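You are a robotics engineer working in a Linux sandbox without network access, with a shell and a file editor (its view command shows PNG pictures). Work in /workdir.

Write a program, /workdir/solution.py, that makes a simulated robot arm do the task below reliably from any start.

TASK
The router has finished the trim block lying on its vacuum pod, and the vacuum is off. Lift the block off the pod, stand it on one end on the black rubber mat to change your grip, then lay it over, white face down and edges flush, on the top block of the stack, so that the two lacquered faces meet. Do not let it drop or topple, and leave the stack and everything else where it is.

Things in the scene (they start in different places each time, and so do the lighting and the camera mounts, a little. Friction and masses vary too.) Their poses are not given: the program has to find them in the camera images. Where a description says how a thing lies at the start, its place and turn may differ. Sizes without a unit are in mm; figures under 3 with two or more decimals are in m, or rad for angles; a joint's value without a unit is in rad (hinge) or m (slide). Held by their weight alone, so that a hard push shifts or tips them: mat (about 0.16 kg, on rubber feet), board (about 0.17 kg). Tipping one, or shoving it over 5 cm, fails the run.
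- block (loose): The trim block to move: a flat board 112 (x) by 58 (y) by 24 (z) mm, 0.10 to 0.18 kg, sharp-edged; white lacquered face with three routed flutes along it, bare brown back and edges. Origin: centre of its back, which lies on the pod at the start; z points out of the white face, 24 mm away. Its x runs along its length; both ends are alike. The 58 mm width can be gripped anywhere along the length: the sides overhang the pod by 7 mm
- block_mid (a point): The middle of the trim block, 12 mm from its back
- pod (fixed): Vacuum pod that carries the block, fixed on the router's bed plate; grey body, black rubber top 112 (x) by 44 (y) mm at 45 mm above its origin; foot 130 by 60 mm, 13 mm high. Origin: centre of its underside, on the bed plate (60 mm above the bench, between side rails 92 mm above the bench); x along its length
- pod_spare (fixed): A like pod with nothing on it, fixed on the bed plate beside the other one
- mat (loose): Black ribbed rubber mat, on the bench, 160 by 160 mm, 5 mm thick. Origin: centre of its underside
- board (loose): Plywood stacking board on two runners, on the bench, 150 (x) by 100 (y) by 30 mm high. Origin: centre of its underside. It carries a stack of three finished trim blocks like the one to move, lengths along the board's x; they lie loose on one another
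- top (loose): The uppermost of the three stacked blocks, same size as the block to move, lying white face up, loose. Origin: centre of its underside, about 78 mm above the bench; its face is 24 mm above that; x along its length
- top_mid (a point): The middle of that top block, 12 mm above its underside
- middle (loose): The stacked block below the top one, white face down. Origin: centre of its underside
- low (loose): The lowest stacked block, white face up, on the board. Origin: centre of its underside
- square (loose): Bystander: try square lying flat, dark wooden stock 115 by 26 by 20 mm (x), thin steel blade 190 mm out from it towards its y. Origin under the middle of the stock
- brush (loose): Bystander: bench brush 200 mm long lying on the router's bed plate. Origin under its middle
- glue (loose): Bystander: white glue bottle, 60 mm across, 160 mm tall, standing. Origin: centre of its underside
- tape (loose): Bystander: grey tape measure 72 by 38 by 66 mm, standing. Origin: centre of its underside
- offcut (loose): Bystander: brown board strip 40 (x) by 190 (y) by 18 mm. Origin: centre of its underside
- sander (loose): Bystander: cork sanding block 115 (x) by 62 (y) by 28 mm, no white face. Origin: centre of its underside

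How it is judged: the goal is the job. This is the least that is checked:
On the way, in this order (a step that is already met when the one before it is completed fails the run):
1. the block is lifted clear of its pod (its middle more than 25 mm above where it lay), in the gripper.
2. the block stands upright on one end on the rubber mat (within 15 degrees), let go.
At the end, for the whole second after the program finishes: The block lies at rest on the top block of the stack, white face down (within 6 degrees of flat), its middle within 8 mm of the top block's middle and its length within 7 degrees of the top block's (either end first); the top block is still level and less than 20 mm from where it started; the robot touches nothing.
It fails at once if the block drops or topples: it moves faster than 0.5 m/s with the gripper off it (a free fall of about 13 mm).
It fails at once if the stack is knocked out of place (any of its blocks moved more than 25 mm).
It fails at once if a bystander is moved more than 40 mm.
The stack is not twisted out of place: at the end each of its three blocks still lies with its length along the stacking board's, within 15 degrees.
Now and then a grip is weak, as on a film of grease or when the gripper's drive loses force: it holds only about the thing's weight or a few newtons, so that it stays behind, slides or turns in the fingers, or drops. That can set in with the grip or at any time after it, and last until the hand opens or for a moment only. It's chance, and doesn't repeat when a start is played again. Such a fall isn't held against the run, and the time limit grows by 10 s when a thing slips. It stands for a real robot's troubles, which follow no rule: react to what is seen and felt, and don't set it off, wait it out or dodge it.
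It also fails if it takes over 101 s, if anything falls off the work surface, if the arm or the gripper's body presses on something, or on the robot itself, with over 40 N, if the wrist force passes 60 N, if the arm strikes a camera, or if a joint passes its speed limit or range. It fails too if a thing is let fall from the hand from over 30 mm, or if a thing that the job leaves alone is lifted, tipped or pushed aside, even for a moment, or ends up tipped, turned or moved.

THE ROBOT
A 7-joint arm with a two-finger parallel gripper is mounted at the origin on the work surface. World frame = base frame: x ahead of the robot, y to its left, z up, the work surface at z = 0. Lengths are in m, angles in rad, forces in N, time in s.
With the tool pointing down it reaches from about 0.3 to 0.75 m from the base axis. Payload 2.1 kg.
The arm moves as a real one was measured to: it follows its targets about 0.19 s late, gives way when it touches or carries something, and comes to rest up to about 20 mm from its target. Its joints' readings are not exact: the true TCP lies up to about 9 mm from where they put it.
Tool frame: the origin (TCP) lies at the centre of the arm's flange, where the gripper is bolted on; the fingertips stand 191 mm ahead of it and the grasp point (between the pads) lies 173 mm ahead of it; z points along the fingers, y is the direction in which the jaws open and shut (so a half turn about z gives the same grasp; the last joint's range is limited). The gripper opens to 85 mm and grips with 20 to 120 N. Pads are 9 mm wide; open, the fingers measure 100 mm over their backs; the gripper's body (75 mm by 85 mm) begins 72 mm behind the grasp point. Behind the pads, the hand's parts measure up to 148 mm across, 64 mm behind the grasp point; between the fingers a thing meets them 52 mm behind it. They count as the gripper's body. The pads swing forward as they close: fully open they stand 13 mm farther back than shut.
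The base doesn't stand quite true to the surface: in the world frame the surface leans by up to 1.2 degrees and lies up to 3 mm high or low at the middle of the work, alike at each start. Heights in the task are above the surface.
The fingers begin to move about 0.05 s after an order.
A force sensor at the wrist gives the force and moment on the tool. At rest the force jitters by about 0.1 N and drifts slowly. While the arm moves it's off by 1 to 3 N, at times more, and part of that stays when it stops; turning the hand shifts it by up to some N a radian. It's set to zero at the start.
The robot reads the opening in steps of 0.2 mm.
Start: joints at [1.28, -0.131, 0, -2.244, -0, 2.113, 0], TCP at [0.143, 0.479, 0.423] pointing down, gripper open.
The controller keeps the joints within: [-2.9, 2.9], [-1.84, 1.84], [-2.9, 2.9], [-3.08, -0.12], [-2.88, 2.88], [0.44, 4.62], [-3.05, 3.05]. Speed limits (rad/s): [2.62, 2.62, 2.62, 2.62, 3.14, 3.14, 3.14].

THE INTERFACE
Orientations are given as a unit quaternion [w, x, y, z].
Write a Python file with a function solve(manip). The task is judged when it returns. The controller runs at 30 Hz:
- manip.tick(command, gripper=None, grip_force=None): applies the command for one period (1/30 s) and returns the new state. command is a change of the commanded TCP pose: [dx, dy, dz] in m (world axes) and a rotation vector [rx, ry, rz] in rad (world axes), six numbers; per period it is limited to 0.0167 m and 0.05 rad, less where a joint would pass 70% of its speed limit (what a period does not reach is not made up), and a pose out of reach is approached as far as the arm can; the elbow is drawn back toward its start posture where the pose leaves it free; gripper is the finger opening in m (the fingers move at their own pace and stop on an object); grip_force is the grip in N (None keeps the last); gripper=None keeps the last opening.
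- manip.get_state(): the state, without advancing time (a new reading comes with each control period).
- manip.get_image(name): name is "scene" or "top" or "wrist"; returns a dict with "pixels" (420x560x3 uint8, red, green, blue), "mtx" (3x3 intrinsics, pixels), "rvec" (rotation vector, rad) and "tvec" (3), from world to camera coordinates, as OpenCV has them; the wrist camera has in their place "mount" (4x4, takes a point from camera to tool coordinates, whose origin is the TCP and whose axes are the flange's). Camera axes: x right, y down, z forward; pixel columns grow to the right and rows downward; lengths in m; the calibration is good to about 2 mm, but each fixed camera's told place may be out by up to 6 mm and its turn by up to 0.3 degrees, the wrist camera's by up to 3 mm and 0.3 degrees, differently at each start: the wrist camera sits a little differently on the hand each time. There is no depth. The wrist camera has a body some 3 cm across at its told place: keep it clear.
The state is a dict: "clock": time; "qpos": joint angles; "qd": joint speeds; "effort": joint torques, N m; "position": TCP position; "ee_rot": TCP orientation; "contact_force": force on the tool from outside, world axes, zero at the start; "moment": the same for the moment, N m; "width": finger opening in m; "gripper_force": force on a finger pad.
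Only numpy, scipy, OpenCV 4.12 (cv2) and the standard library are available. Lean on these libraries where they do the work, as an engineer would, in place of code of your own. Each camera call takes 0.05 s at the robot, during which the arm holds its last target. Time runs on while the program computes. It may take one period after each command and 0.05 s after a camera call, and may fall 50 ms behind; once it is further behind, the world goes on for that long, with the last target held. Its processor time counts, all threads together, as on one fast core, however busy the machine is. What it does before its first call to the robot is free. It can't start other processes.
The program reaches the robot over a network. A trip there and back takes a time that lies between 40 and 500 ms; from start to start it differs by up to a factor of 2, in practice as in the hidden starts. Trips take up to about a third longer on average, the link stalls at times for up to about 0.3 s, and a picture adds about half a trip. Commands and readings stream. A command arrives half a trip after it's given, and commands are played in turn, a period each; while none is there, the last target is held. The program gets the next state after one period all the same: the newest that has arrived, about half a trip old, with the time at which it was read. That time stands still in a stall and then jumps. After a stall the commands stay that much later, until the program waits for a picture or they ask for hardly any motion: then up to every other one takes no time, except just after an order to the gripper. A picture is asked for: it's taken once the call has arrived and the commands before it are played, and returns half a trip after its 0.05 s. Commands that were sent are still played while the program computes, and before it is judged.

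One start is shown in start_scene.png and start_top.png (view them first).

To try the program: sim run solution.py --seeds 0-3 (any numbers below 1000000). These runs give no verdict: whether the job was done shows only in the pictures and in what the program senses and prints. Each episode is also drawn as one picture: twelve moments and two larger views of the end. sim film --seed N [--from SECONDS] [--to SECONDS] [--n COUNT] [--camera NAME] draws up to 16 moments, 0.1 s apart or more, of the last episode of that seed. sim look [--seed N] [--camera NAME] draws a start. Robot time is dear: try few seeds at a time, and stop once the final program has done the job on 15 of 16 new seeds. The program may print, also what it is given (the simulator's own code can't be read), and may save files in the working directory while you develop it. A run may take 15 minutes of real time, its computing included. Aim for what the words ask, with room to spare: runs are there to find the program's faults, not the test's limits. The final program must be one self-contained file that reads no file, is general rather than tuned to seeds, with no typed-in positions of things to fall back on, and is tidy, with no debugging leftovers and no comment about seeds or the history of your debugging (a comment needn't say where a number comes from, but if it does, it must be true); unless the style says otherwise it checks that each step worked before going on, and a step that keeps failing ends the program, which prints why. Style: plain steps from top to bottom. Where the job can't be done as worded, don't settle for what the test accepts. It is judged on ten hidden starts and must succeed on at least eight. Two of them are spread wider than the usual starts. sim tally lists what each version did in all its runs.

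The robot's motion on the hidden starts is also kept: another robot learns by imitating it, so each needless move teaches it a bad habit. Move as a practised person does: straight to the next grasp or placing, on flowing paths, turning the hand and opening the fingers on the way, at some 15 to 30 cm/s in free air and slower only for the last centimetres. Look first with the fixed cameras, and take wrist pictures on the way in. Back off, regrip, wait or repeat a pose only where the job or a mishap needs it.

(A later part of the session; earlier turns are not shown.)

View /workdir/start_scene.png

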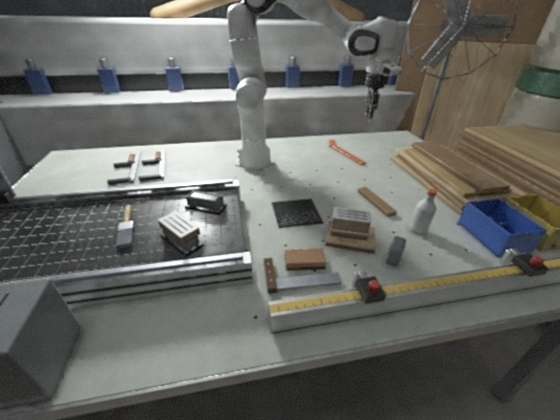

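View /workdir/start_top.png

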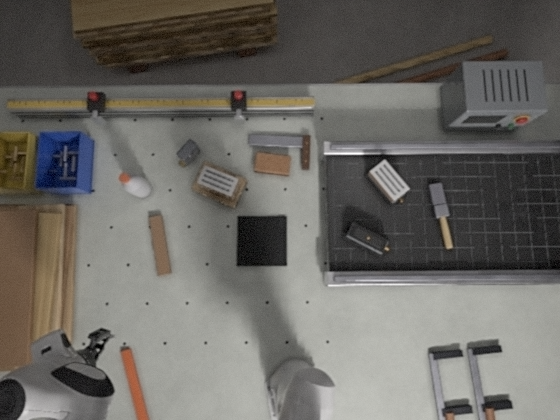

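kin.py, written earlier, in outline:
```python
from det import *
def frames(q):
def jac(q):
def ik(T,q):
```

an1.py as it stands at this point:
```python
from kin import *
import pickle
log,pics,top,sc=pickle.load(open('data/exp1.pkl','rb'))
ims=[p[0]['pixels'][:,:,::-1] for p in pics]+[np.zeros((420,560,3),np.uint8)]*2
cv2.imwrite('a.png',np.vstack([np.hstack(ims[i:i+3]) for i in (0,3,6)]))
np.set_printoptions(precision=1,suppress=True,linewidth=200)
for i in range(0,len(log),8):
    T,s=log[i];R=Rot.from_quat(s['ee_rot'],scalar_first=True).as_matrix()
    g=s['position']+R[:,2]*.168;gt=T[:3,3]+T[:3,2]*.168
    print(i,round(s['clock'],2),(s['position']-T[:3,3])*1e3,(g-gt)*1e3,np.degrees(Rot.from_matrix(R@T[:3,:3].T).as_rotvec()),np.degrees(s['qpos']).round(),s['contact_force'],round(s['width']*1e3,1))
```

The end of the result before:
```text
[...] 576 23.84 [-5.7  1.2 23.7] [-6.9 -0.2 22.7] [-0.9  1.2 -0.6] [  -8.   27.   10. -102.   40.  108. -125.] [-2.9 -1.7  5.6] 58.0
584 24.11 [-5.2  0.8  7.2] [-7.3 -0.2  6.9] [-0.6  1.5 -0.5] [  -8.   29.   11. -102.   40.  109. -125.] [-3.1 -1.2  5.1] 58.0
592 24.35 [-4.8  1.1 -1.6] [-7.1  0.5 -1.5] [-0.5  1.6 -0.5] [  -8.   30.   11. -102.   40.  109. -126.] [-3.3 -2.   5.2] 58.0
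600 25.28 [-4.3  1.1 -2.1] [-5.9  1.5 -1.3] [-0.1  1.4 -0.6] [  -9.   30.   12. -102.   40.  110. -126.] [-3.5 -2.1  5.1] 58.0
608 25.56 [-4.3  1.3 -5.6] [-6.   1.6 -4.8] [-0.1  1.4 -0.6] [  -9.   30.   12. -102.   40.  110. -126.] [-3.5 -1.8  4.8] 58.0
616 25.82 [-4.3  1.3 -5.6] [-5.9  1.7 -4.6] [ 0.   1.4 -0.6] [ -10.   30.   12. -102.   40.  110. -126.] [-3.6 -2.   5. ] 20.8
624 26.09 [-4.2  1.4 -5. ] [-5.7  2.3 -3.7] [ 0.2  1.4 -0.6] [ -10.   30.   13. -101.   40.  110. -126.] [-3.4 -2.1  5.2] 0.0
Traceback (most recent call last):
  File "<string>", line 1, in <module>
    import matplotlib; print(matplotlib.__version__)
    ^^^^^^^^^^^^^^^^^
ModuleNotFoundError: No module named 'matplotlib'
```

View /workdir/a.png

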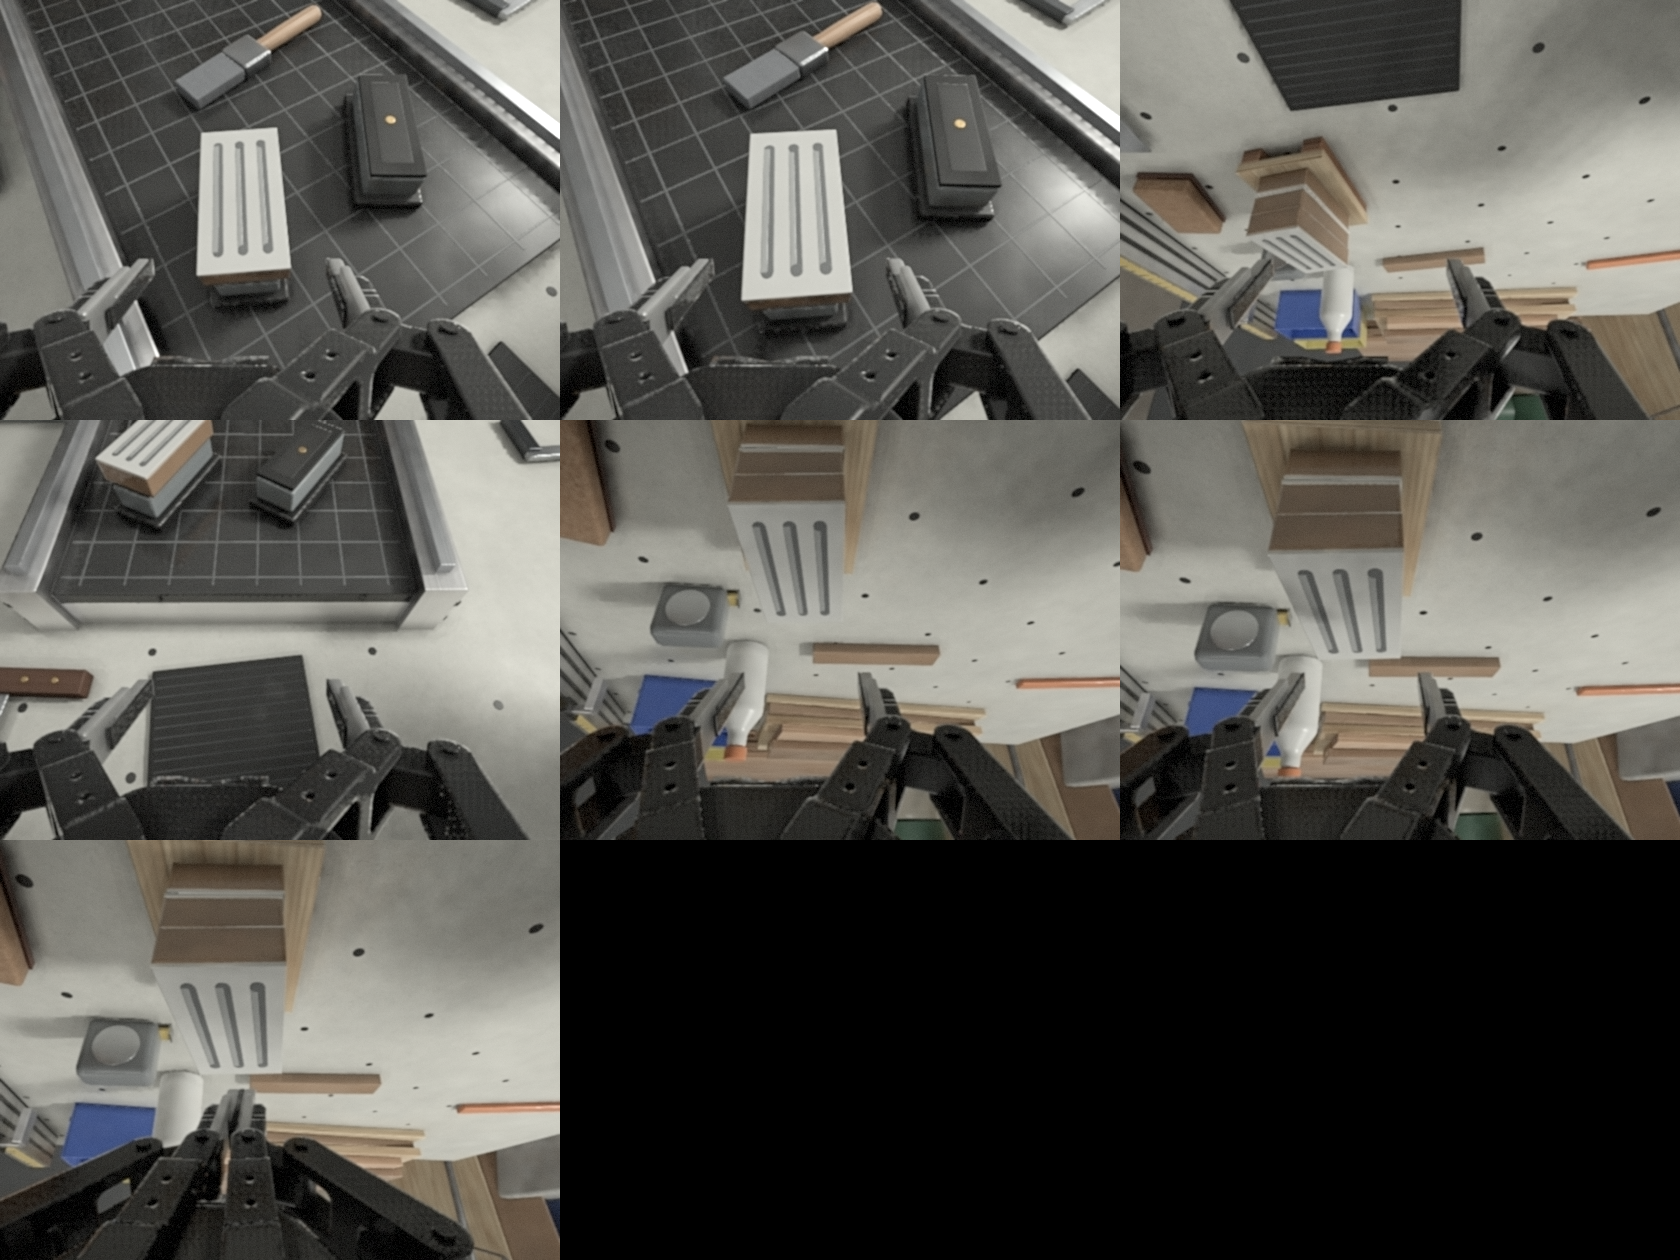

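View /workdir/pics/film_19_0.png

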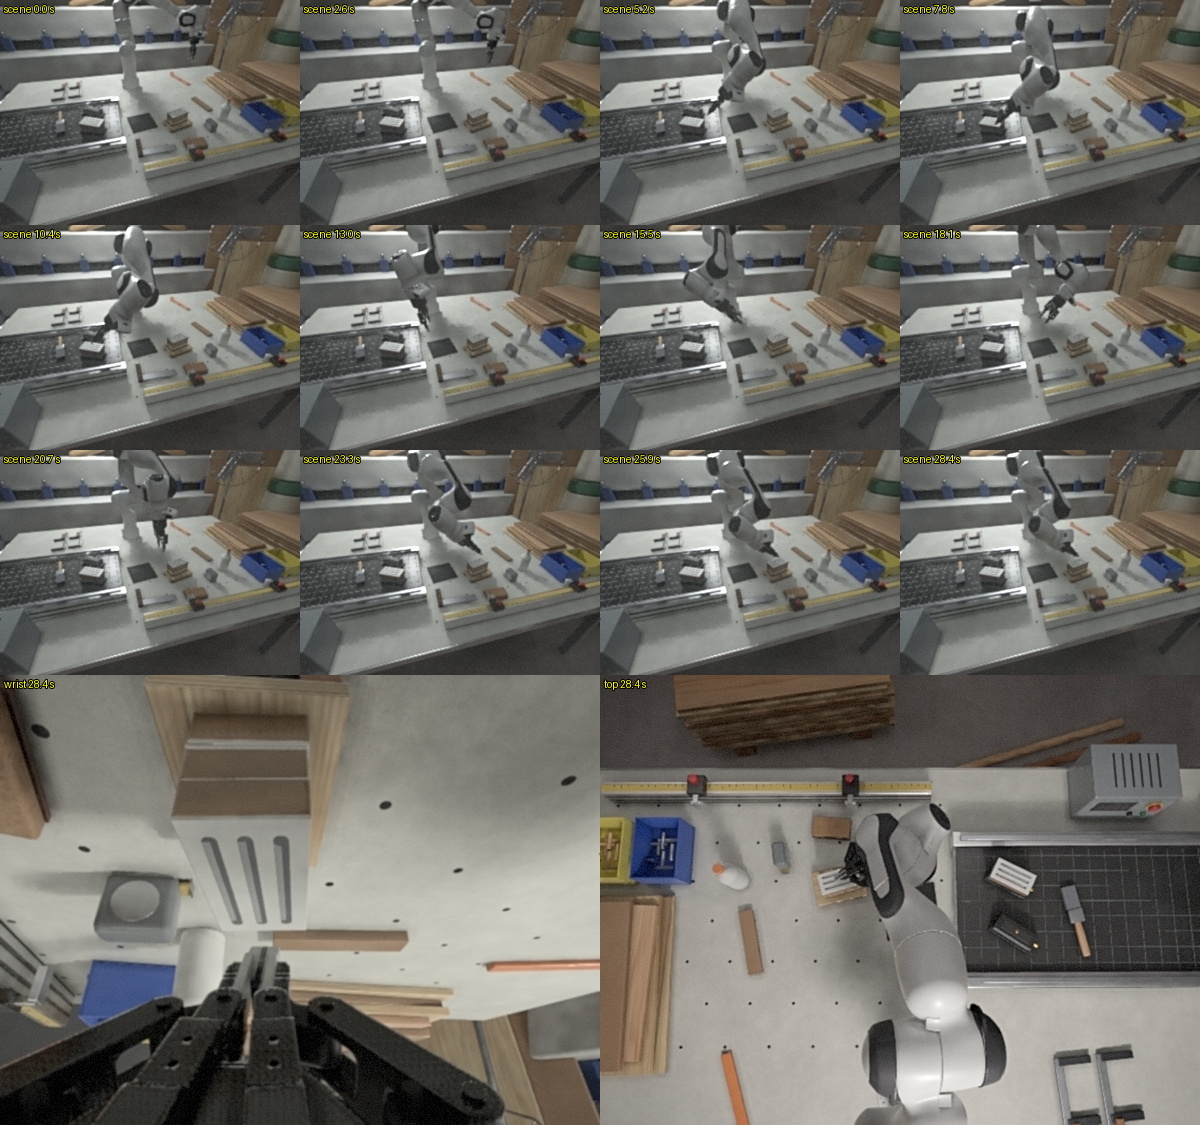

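```bash
cd /workdir; cat > plot.py <<'E'
import cv2,numpy as np
COL=[(200,0,0),(0,150,0),(0,0,220),(0,150,200),(150,0,150),(100,100,100),(0,0,0)]
def panel(t,ys,title='',w=1800,h=200,lim=None):
    im=np.full((h,w,3),255,np.uint8);ys=np.atleast_2d(ys)
    lo,hi=lim or (np.nanmin(ys),np.nanmax(ys)+1e-9)
    X=lambda a:((a-t[0])/(t[-1]-t[0])*(w-1));Y=lambda a:(h-1-(a-lo)/(hi-lo)*(h-1))
    for k in range(int(t[0])+1,int(t[-1])+1):
        cv2.line(im,(int(X(k)),0),(int(X(k)),h),(230,230,230));cv2.putText(im,str(k),(int(X(k)),h-3),0,.35,(0,0,0))
    cv2.line(im,(0,int(Y(0))),(w,int(Y(0))),(180,180,180))
    for y,c in zip(ys,COL): cv2.polylines(im,[np.c_[X(t),np.clip(Y(y),-5,h+5)].astype(np.int32)],False,c,1,cv2.LINE_AA)
    cv2.putText(im,f'{title} [{lo:.3g},{hi:.3g}]',(5,14),0,.5,(0,0,0));im[-1]=0
    return im
E
cat > an2.py <<'E'
from kin import *
from plot import *
import pickle
log,pics,top,sc=pickle.load(open('data/exp1.pkl','rb'))
t=np.array([s['clock'] for _,s in log]);q=np.array([s['qpos'] for _,s in log]);qd=np.array([s['qd'] for _,s in log]);ef=np.array([s['effort'] for _,s in log])
print(np.round(np.diff(t)[:160],3))
for p in pics: print(p[1]['clock'],t[p[2]-1],t[min(p[2],len(t)-1):p[2]+4], p[0].keys())
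n=len(log)
def errs(d):
    E=[]
    for i in range(n):
        T=log[max(i-d,0)][0];J,C=jac(q[i]);e=np.r_[C[:3,3]-T[:3,3],Rot.from_matrix(C[:3,:3]@T[:3,:3].T).as_rotvec()]
        E.append(np.linalg.pinv(J)@e)
    return np.array(E)
for d in range(12,22): print(d,np.degrees(errs(d).std(0)).round(2))
E=errs(17)
cv2.imwrite('a.png',np.vstack([panel(t,[np.degrees(E[:,j]),qd[:,j]*3],f'j{j+1}',lim=(-3,3)) for j in range(7)]))
E
python3 an2.py
```

View /workdir/a.png

```text
[0.033 0.05  0.017 0.025 0.058 0.017 0.05  0.033 0.025 0.042 0.033 0.042
 0.017 0.042 0.033 0.033 0.025 0.025 0.05  0.033 0.042 0.025 0.033 0.033
 0.033 0.033 0.025 0.042 0.033 0.033 0.033 0.033 0.033 0.017 0.05  0.033
 0.033 0.033 0.025 0.033 0.025 0.05  0.042 0.025 0.033 0.033 0.033 0.033
 0.033 0.033 0.033 0.033 0.033 0.033 0.033 0.025 0.042 0.033 0.033 0.033
 0.033 0.042 0.033 0.017 0.042 0.033 0.033 0.033 0.033 0.033 0.033 0.033
 0.033 0.033 0.033 0.008 0.042 0.05  0.025 0.042 0.033 0.033 0.042 0.025
 0.033 0.025 0.042 0.033 0.033 0.025 0.042 0.033 0.017 0.05  0.033 0.025
 0.042 0.033 0.033 0.033 0.025 0.042 0.033 0.033 0.025 0.042 0.033 0.033
 0.025 0.042 0.033 0.033 0.033 0.033 0.025 0.033 0.042 0.033 0.025 0.042
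 0.033 0.017 0.05  0.033 0.033 0.033 0.033 0.033 0.025 0.025 0.058 0.025
 0.025 0.042 0.033 0.033 0.033 0.017 0.05  0.692 0.033 0.033 0.033 0.033
 0.042 0.033 0.025 0.025 0.042 0.017 0.042 0.042 0.033 0.033 0.025 0.042
 0.033 0.033 0.033 0.033]
6.6 5.9417 [6.6333 6.6667 6.7    6.7333] dict_keys(['pixels', 'mtx', 'mount'])
8.925 8.2583 [8.95   8.9833 9.     9.05  ] dict_keys(['pixels', 'mtx', 'mount'])
14.9083 14.2333 [14.95   14.975  15.0083 15.05  ] dict_keys(['pixels', 'mtx', 'mount'])
18.4917 17.7833 [18.525  18.5583 18.5917 18.625 ] dict_keys(['pixels', 'mtx', 'mount'])
22.8167 22.15 [22.8417 22.875  22.9    22.9417] dict_keys(['pixels', 'mtx', 'mount'])
25.1167 24.4583 [25.15   25.1917 25.225  25.2583] dict_keys(['pixels', 'mtx', 'mount'])
26.9167 26.275 [26.275] dict_keys(['pixels', 'mtx', 'mount'])
12 [1.49 3.84 1.39 4.33 5.08 3.48 5.43]
13 [1.27 3.46 1.17 3.92 4.33 3.1  4.72]
14 [1.05 3.08 0.96 3.52 3.59 2.74 4.01]
15 [0.83 2.7  0.75 3.11 2.85 2.38 3.3 ]
16 [0.63 2.33 0.55 2.71 2.12 2.05 2.61]
17 [0.44 1.96 0.36 2.31 1.45 1.74 1.95]
18 [0.31 1.6  0.23 1.92 0.95 1.47 1.38]
19 [0.32 1.26 0.27 1.55 0.96 1.26 1.08]
20 [0.46 0.97 0.42 1.23 1.47 1.15 1.24]
21 [0.65 0.78 0.61 1.   2.15 1.17 1.75]
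```

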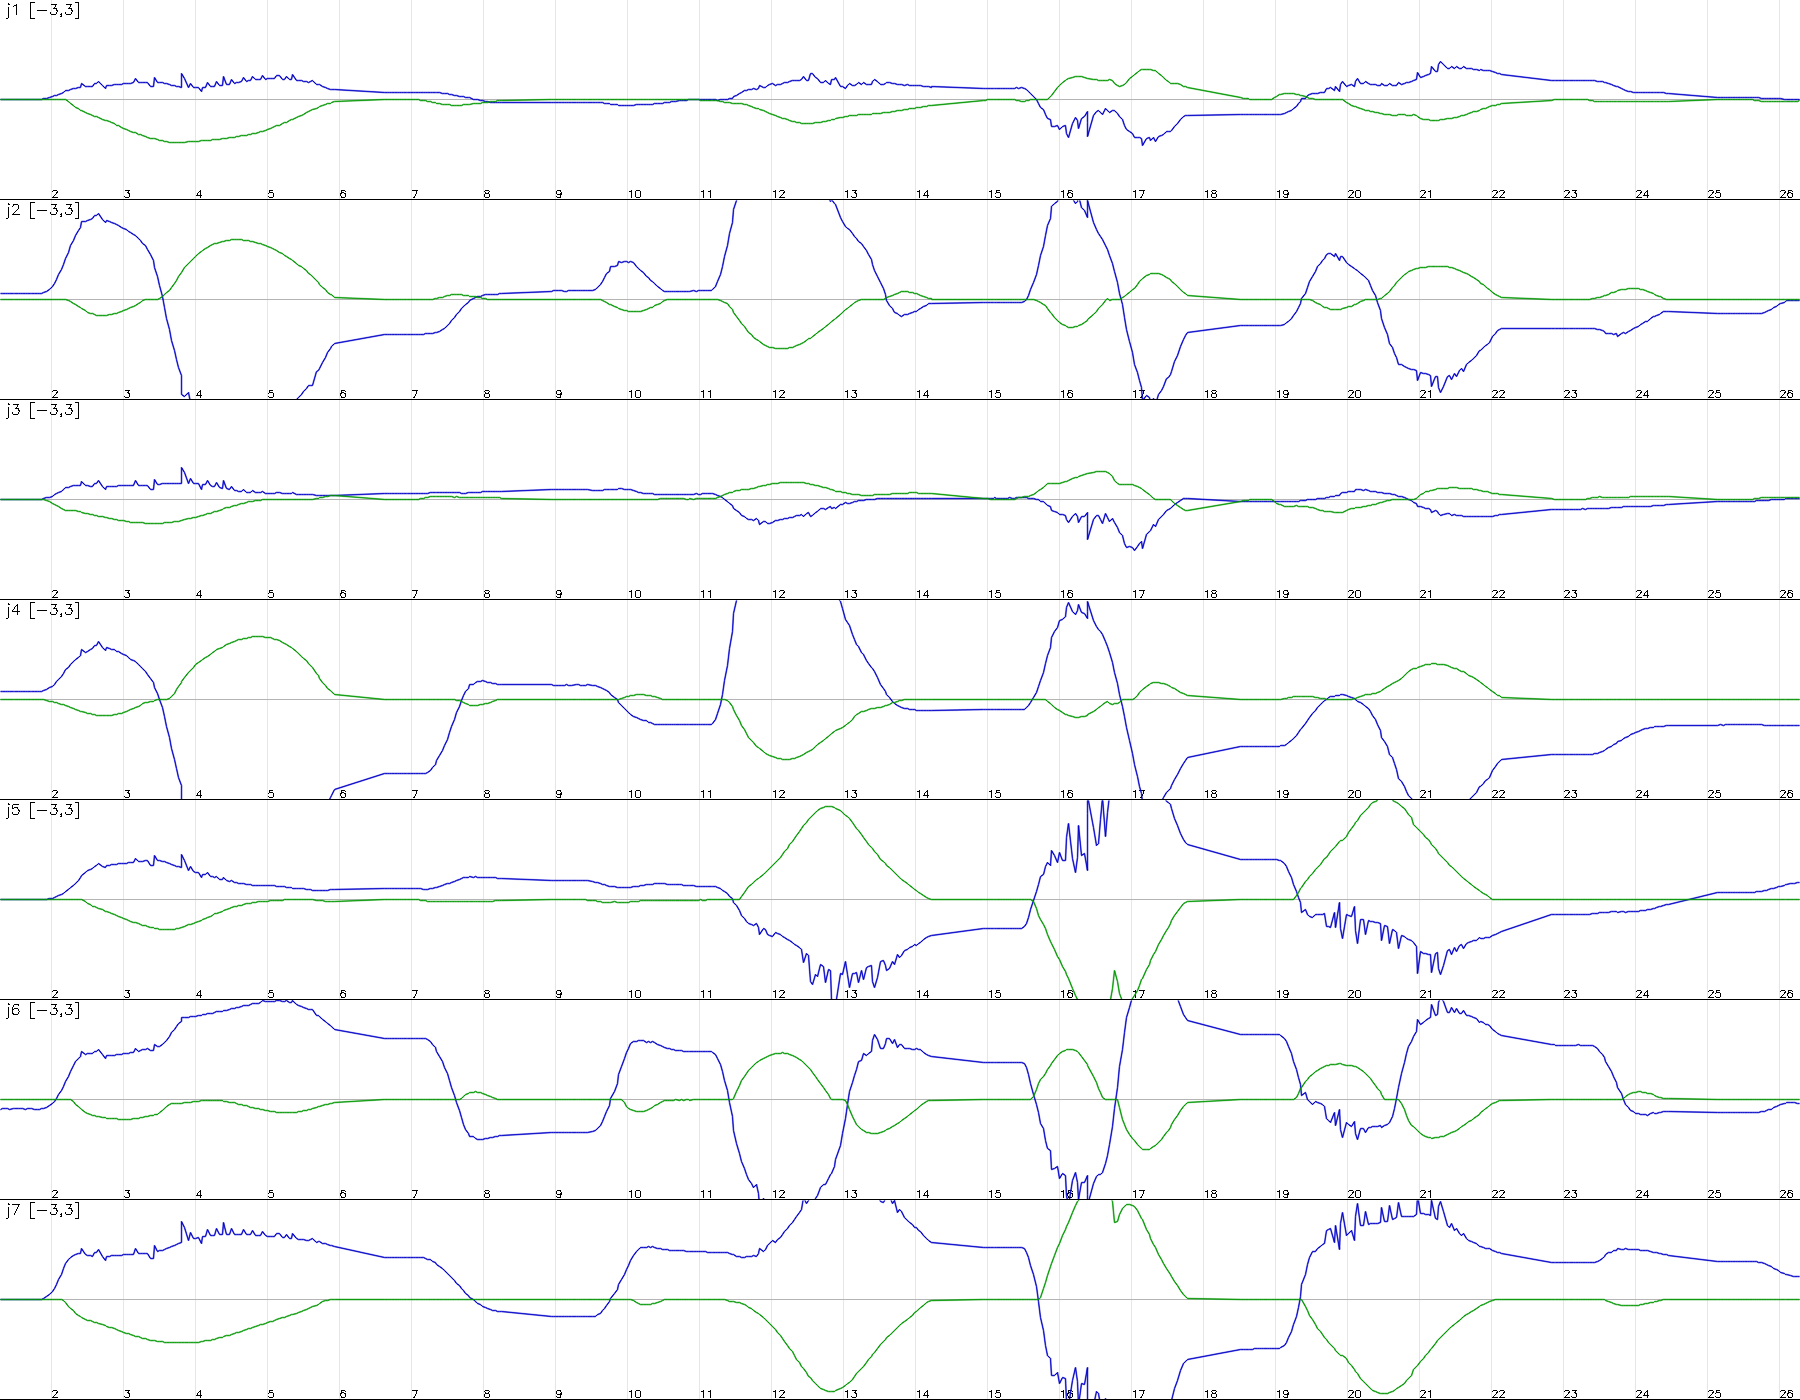

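```bash
cd /workdir; cat > an3.py <<'E'
from kin import *
from plot import *
import pickle
from scipy.optimize import least_squares
np.set_printoptions(precision=3,suppress=True,linewidth=200)
log,pics,top,sc=pickle.load(open('data/exp1.pkl','rb'))
t=np.array([s['clock'] for _,s in log]);q=np.array([s['qpos'] for _,s in log]);qd=np.array([s['qd'] for _,s in log]);ef=np.array([s['effort'] for _,s in log])
n=len(log)
# command play times
brk=[0]+[p[2] for p in pics if p[2]<n]+[n]
tc=np.zeros(n)
for a,b in zip(brk[:-1],brk[1:]):
    k=np.arange(b-a)/30;tc[a:b]=np.median(t[a:b]-k)+k
def targets(g,idle):
    x=Q0.copy();out=[];tt=[]
    for i in range(n):
        reps=1
        if i and idle: reps=int(round((tc[i]-tc[i-1])*30))
        for r in range(reps):
            T=log[i if r==reps-1 else i-1][0]
            for it in range(2):
                J,C=jac(x);e=np.r_[T[:3,3]-C[:3,3],Rot.from_matrix(T[:3,:3]@C[:3,:3].T).as_rotvec()]
                Ji=np.linalg.pinv(J);x=x+Ji@e+(it==0)*g*(np.eye(7)-Ji@J)@(Q0-x)
            out.append(x);tt.append(tc[i]-(reps-1-r)/30)
        if not idle and i+1<n and tc[i+1]-tc[i]>.1: out.append(x);tt.append(tc[i+1]-1/30)
    return np.array(tt),np.array(out)
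for idle in (0,1):
  for g in (0.003,.005,.01,.02,.03):
    tt,X=targets(g,idle);Xi=np.array([np.interp(t-.6,tt,X[:,j]) for j in range(7)]).T
    print(idle,g,np.degrees((Xi-q).std(0)))
cv2.imwrite('a.png',np.vstack([panel(t,[np.degrees(q[:,j])]+[np.degrees(np.interp(t-.6,*(lambda a,b:(a,b[:,j]))(*targets(g,1)))) for g in (0,.01,.03)],f'j{j+1}',h=400) for j in (0,2)]))
E
python3 an3.py
```

View /workdir/a.png

```text
0 0.003 [7.356 1.969 7.107 1.968 3.555 2.665 2.456]
0 0.005 [8.092 1.919 7.864 1.975 3.496 2.757 2.418]
0 0.01 [9.845 1.855 9.625 1.98  3.384 2.815 2.362]
0 0.02 [11.642  1.787 11.378  1.974  3.131  2.716  2.264]
0 0.03 [12.404  1.745 12.114  1.969  2.981  2.635  2.207]
1 0.003 [7.491 1.948 7.244 1.967 3.49  2.672 2.426]
1 0.005 [8.405 1.902 8.184 1.974 3.432 2.754 2.39 ]
1 0.01 [10.241  1.845 10.018  1.977  3.294  2.773  2.33 ]
1 0.02 [11.856  1.781 11.587  1.97   3.051  2.668  2.236]
1 0.03 [12.497  1.741 12.205  1.966  2.928  2.602  2.188]
```

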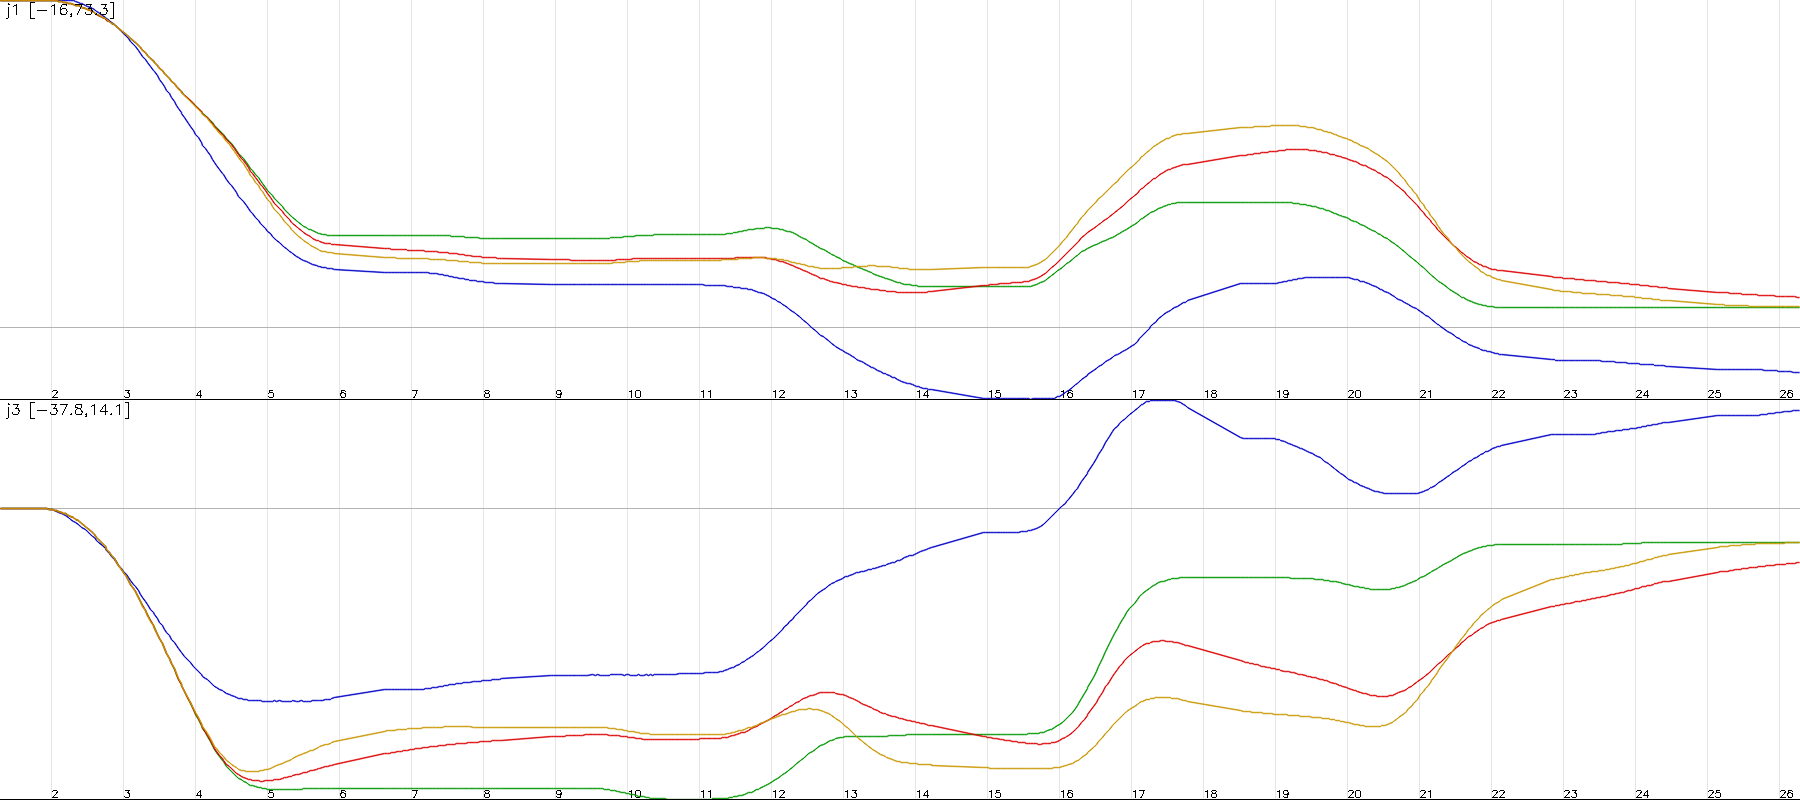

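```bash
cd /workdir; python3 - <<'E'
src=open('an3.py').read().split('for idle in (0,1)')[0].replace('@(Q0-x)','@(WT*(Q0-x))')
exec(src)
for WT in ([0,1,1,1,1,1,1],[0,1,1,1,1,1,0],[0,0,1,0,0,0,0],[0,1,1,1,0,0,0],[0,0,1,0,1,0,0],[0,1,1,1,1,0,0]):
  WT=np.array(WT)
  for g in (.01,.02,.033,.06):
    tt,X=targets(g,1);Xi=np.array([np.interp(t-.6,tt,X[:,j]) for j in range(7)]).T
    print(WT,g,np.degrees(np.sqrt(((Xi-q)**2).mean(0))))
E
```

```text
[0 1 1 1 1 1 1] 0.01 [7.413 2.111 8.434 1.87  3.746 2.126 1.946]
[0 1 1 1 1 1 1] 0.02 [ 9.511  2.453 11.078  1.92   5.47   2.699  2.653]
[0 1 1 1 1 1 1] 0.033 [11.491  3.067 13.486  1.958  7.057  3.174  3.524]
[0 1 1 1 1 1 1] 0.06 [14.122  4.1   16.584  1.989  9.06   3.678  4.725]
[0 1 1 1 1 1 0] 0.01 [2.221 1.702 2.416 1.908 1.125 1.494 1.575]
[0 1 1 1 1 1 0] 0.02 [1.595 1.612 1.775 1.94  1.297 1.628 1.318]
[0 1 1 1 1 1 0] 0.033 [3.1   1.568 3.386 1.964 1.701 1.74  1.263]
[0 1 1 1 1 1 0] 0.06 [5.159 1.547 5.499 1.977 2.058 1.822 1.255]
[0 0 1 0 0 0 0] 0.01 [4.21  1.811 4.748 1.912 2.071 1.632 1.607]
[0 0 1 0 0 0 0] 0.02 [7.183 1.793 8.685 1.988 4.298 2.338 2.215]
[0 0 1 0 0 0 0] 0.033 [ 8.756  1.758 10.895  2.059  5.641  2.868  2.724]
[0 0 1 0 0 0 0] 0.06 [ 9.923  1.729 12.48   2.129  6.553  3.27   3.083]
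[0 1 1 1 0 0 0] 0.01 [5.165 1.834 5.926 1.919 2.65  1.759 1.692]
[0 1 1 1 0 0 0] 0.02 [7.362 1.794 9.006 2.002 4.579 2.433 2.305]
[0 1 1 1 0 0 0] 0.033 [ 8.374  1.758 10.484  2.065  5.539  2.833  2.669]
[0 1 1 1 0 0 0] 0.06 [ 9.258  1.733 11.618  2.121  6.142  3.112  2.902]
[0 0 1 0 1 0 0] 0.01 [2.669 1.704 2.986 1.909 1.311 1.497 1.726]
[0 0 1 0 1 0 0] 0.02 [1.235 1.608 1.299 1.937 1.095 1.598 1.341]
[0 0 1 0 1 0 0] 0.033 [2.803 1.566 3.056 1.963 1.616 1.729 1.261]
[0 0 1 0 1 0 0] 0.06 [4.947 1.547 5.313 1.982 2.111 1.849 1.257]
[0 1 1 1 1 0 0] 0.01 [2.196 1.721 2.366 1.907 1.149 1.497 1.501]
[0 1 1 1 1 0 0] 0.02 [2.296 1.651 2.717 1.947 1.757 1.688 1.347]
[0 1 1 1 1 0 0] 0.033 [3.545 1.612 4.102 1.975 2.25  1.833 1.356]
[0 1 1 1 1 0 0] 0.06 [5.338 1.588 5.922 1.995 2.623 1.941 1.384]
```

```bash
cd /workdir; cat > an4.py <<'E'
src=open('an3.py').read().split('for idle in (0,1)')[0].replace('@(Q0-x)','@(WT*(Q0-x))')
exec(src)
WT=np.array([0,1,1,1,1,1,0])
tt,X=targets(.0167,1)
Js=np.array([jac(x)[0] for x in q])
def err(delay):
    Xi=np.array([np.interp(t-delay,tt,X[:,j]) for j in range(7)]).T
    return Xi-q
qdd=np.gradient(qd,t,axis=0)
Kq0=np.array([40,30,50,25,35,25,10.]);Dq0=np.array([4,6,5,5,3,2,1.])
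def res(p,ret=False):
    Kq=Kq0;kx,kr,dx,dr=p[:4];Dq=p[4:11];f=p[11:18];b=p[18:25];delay=p[25];M=p[26:33]
    e=err(delay);Kx=np.r_[[kx]*3,[kr]*3];Dx=np.r_[[dx]*3,[dr]*3]
    w=np.einsum('nij,nj->ni',Js,e)*Kx-np.einsum('nij,nj->ni',Js,qd)*Dx
    tau=Kq*e-Dq*qd+np.einsum('nij,ni->nj',Js,w)-b-M*qdd
    mv=abs(qd)>.01
    r=np.where(mv,tau-f*np.sign(qd),tau-np.clip(tau,-f,f))
    return (tau,r) if ret else r.ravel()
p0=np.r_[400,15,37,2,Dq0,np.ones(7)*.5,np.zeros(7),.42,np.zeros(7)]
o=least_squares(res,p0,loss='soft_l1',f_scale=.1,x_scale='jac');p=o.x
print(p[:4],p[4:11],p[11:18],p[18:25],p[25],p[26:],sep='\n');tau,r=res(p,1);print(r.std(0))
cv2.imwrite('a.png',np.vstack([panel(t,[tau[:,j],qd[:,j]*3],f'j{j+1}',lim=(-3,3)) for j in range(7)]))
E
python3 an4.py
```

View /workdir/a.png

```text
numpy/lib/_function_base_impl.py:1309: RuntimeWarning: divide by zero encountered in divide
  a = -(dx2) / (dx1 * (dx1 + dx2))
numpy/lib/_function_base_impl.py:1310: RuntimeWarning: divide by zero encountered in divide
  b = (dx2 - dx1) / (dx1 * dx2)
numpy/lib/_function_base_impl.py:1311: RuntimeWarning: divide by zero encountered in divide
  c = dx1 / (dx2 * (dx1 + dx2))
numpy/lib/_function_base_impl.py:1317: RuntimeWarning: invalid value encountered in add
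  out[tuple(slice1)] = a * f[tuple(slice2)] + b * f[tuple(slice3)] \
Traceback (most recent call last):
  File "/workdir/an4.py", line 20, in <module>
    o=least_squares(res,p0,loss='soft_l1',f_scale=.1,x_scale='jac');p=o.x
ValueError: Residuals are not finite in the initial point.
```

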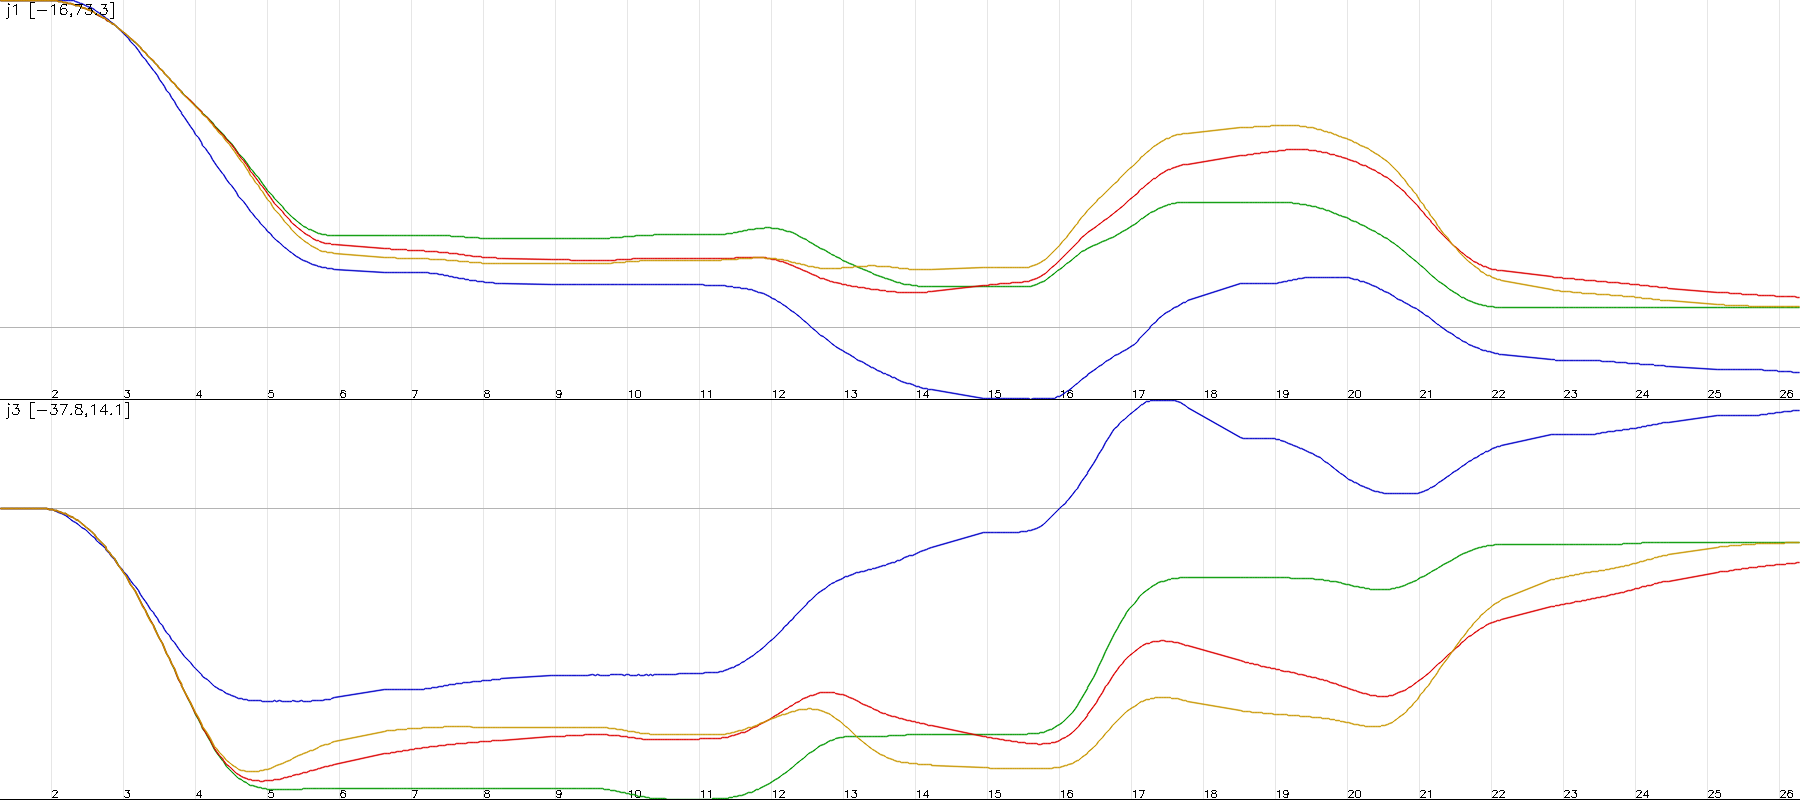

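```bash
cd /workdir; cat > an4.py <<'E'
src=open('an3.py').read().split('def targets')[0]
exec(src)
from scipy.spatial.transform import Slerp
JC=[jac(x) for x in q];Js=np.array([a for a,_ in JC]);Cs=np.array([b for _,b in JC]);Ji=np.linalg.pinv(Js);Nv=np.linalg.svd(Js)[2][:,-1]
Ts=np.array([T for T,_ in log]);sl=Slerp(tc,Rot.from_matrix(Ts[:,:3,:3]))
def err(delay):
    x=np.clip(t-delay,tc[0],tc[-1])
    return np.c_[np.array([np.interp(x,tc,Ts[:,j,3]) for j in range(3)]).T-Cs[:,:3,3],(sl(x)*Rot.from_matrix(Cs[:,:3,:3]).inv()).as_rotvec()]
qdd=np.gradient(qd,axis=0)*30
Kq0=np.array([40,30,50,25,35,25,10.]);Dq0=np.array([4,6,5,5,3,2,1.])
def res(p,ret=False):
    Kq=Kq0;kx,kr,dx,dr=p[:4];Dq=p[4:11];f=p[11:18];b=p[18:25];delay=p[25];M=p[26:33]
    ec=err(delay);e=np.einsum('nij,nj->ni',Ji,ec);Kx=np.r_[[kx]*3,[kr]*3];Dx=np.r_[[dx]*3,[dr]*3]
    w=ec*Kx-np.einsum('nij,nj->ni',Js,qd)*Dx
    tau=Kq*e-Dq*qd+np.einsum('nij,ni->nj',Js,w)-b-M*qdd
    mv=abs(qd)>.01
    a=Kq*Nv;al=-((tau-f*np.sign(qd))*a*mv).sum(1)/((a*a*mv).sum(1)+30);tau=tau+al[:,None]*a
    r=np.where(mv,tau-f*np.sign(qd),tau-np.clip(tau,-f,f))
    return (tau,r) if ret else np.r_[r.ravel(),(p[4:11]-Dq0)*.2,M*.5]
p0=np.r_[400,15,37,2,Dq0,np.ones(7)*.5,np.zeros(7),.42,np.zeros(7)]
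o=least_squares(res,p0,loss='soft_l1',f_scale=.1,x_scale='jac') if 0 else __import__('scipy.optimize').optimize.least_squares(res,p0,loss='soft_l1',f_scale=.1,x_scale='jac');p=o.x
print(p[:4],p[4:11],p[11:18],p[18:25],p[25],p[26:],sep='\n');tau,r=res(p,1);print(r.std(0))
cv2.imwrite('a.png',np.vstack([panel(t,[tau[:,j],qd[:,j]*3],f'j{j+1}',lim=(-2,2)) for j in range(7)]))
E
python3 an4.py
```

View /workdir/a.png

```text
[109.02   -1.351  -4.452   0.13 ]
[5.066 4.452 4.454 4.029 1.313 1.374 0.52 ]
[0.763 0.724 0.583 0.66  0.57  0.552 0.288]
[ 0.199 -0.504 -0.164  0.23  -0.13  -0.15   0.075]
0.5378674843149055
[ 0.126  0.353  0.092 -0.105 -0.305 -0.142 -0.065]
[0.119 0.203 0.103 0.168 0.408 0.174 0.096]
```

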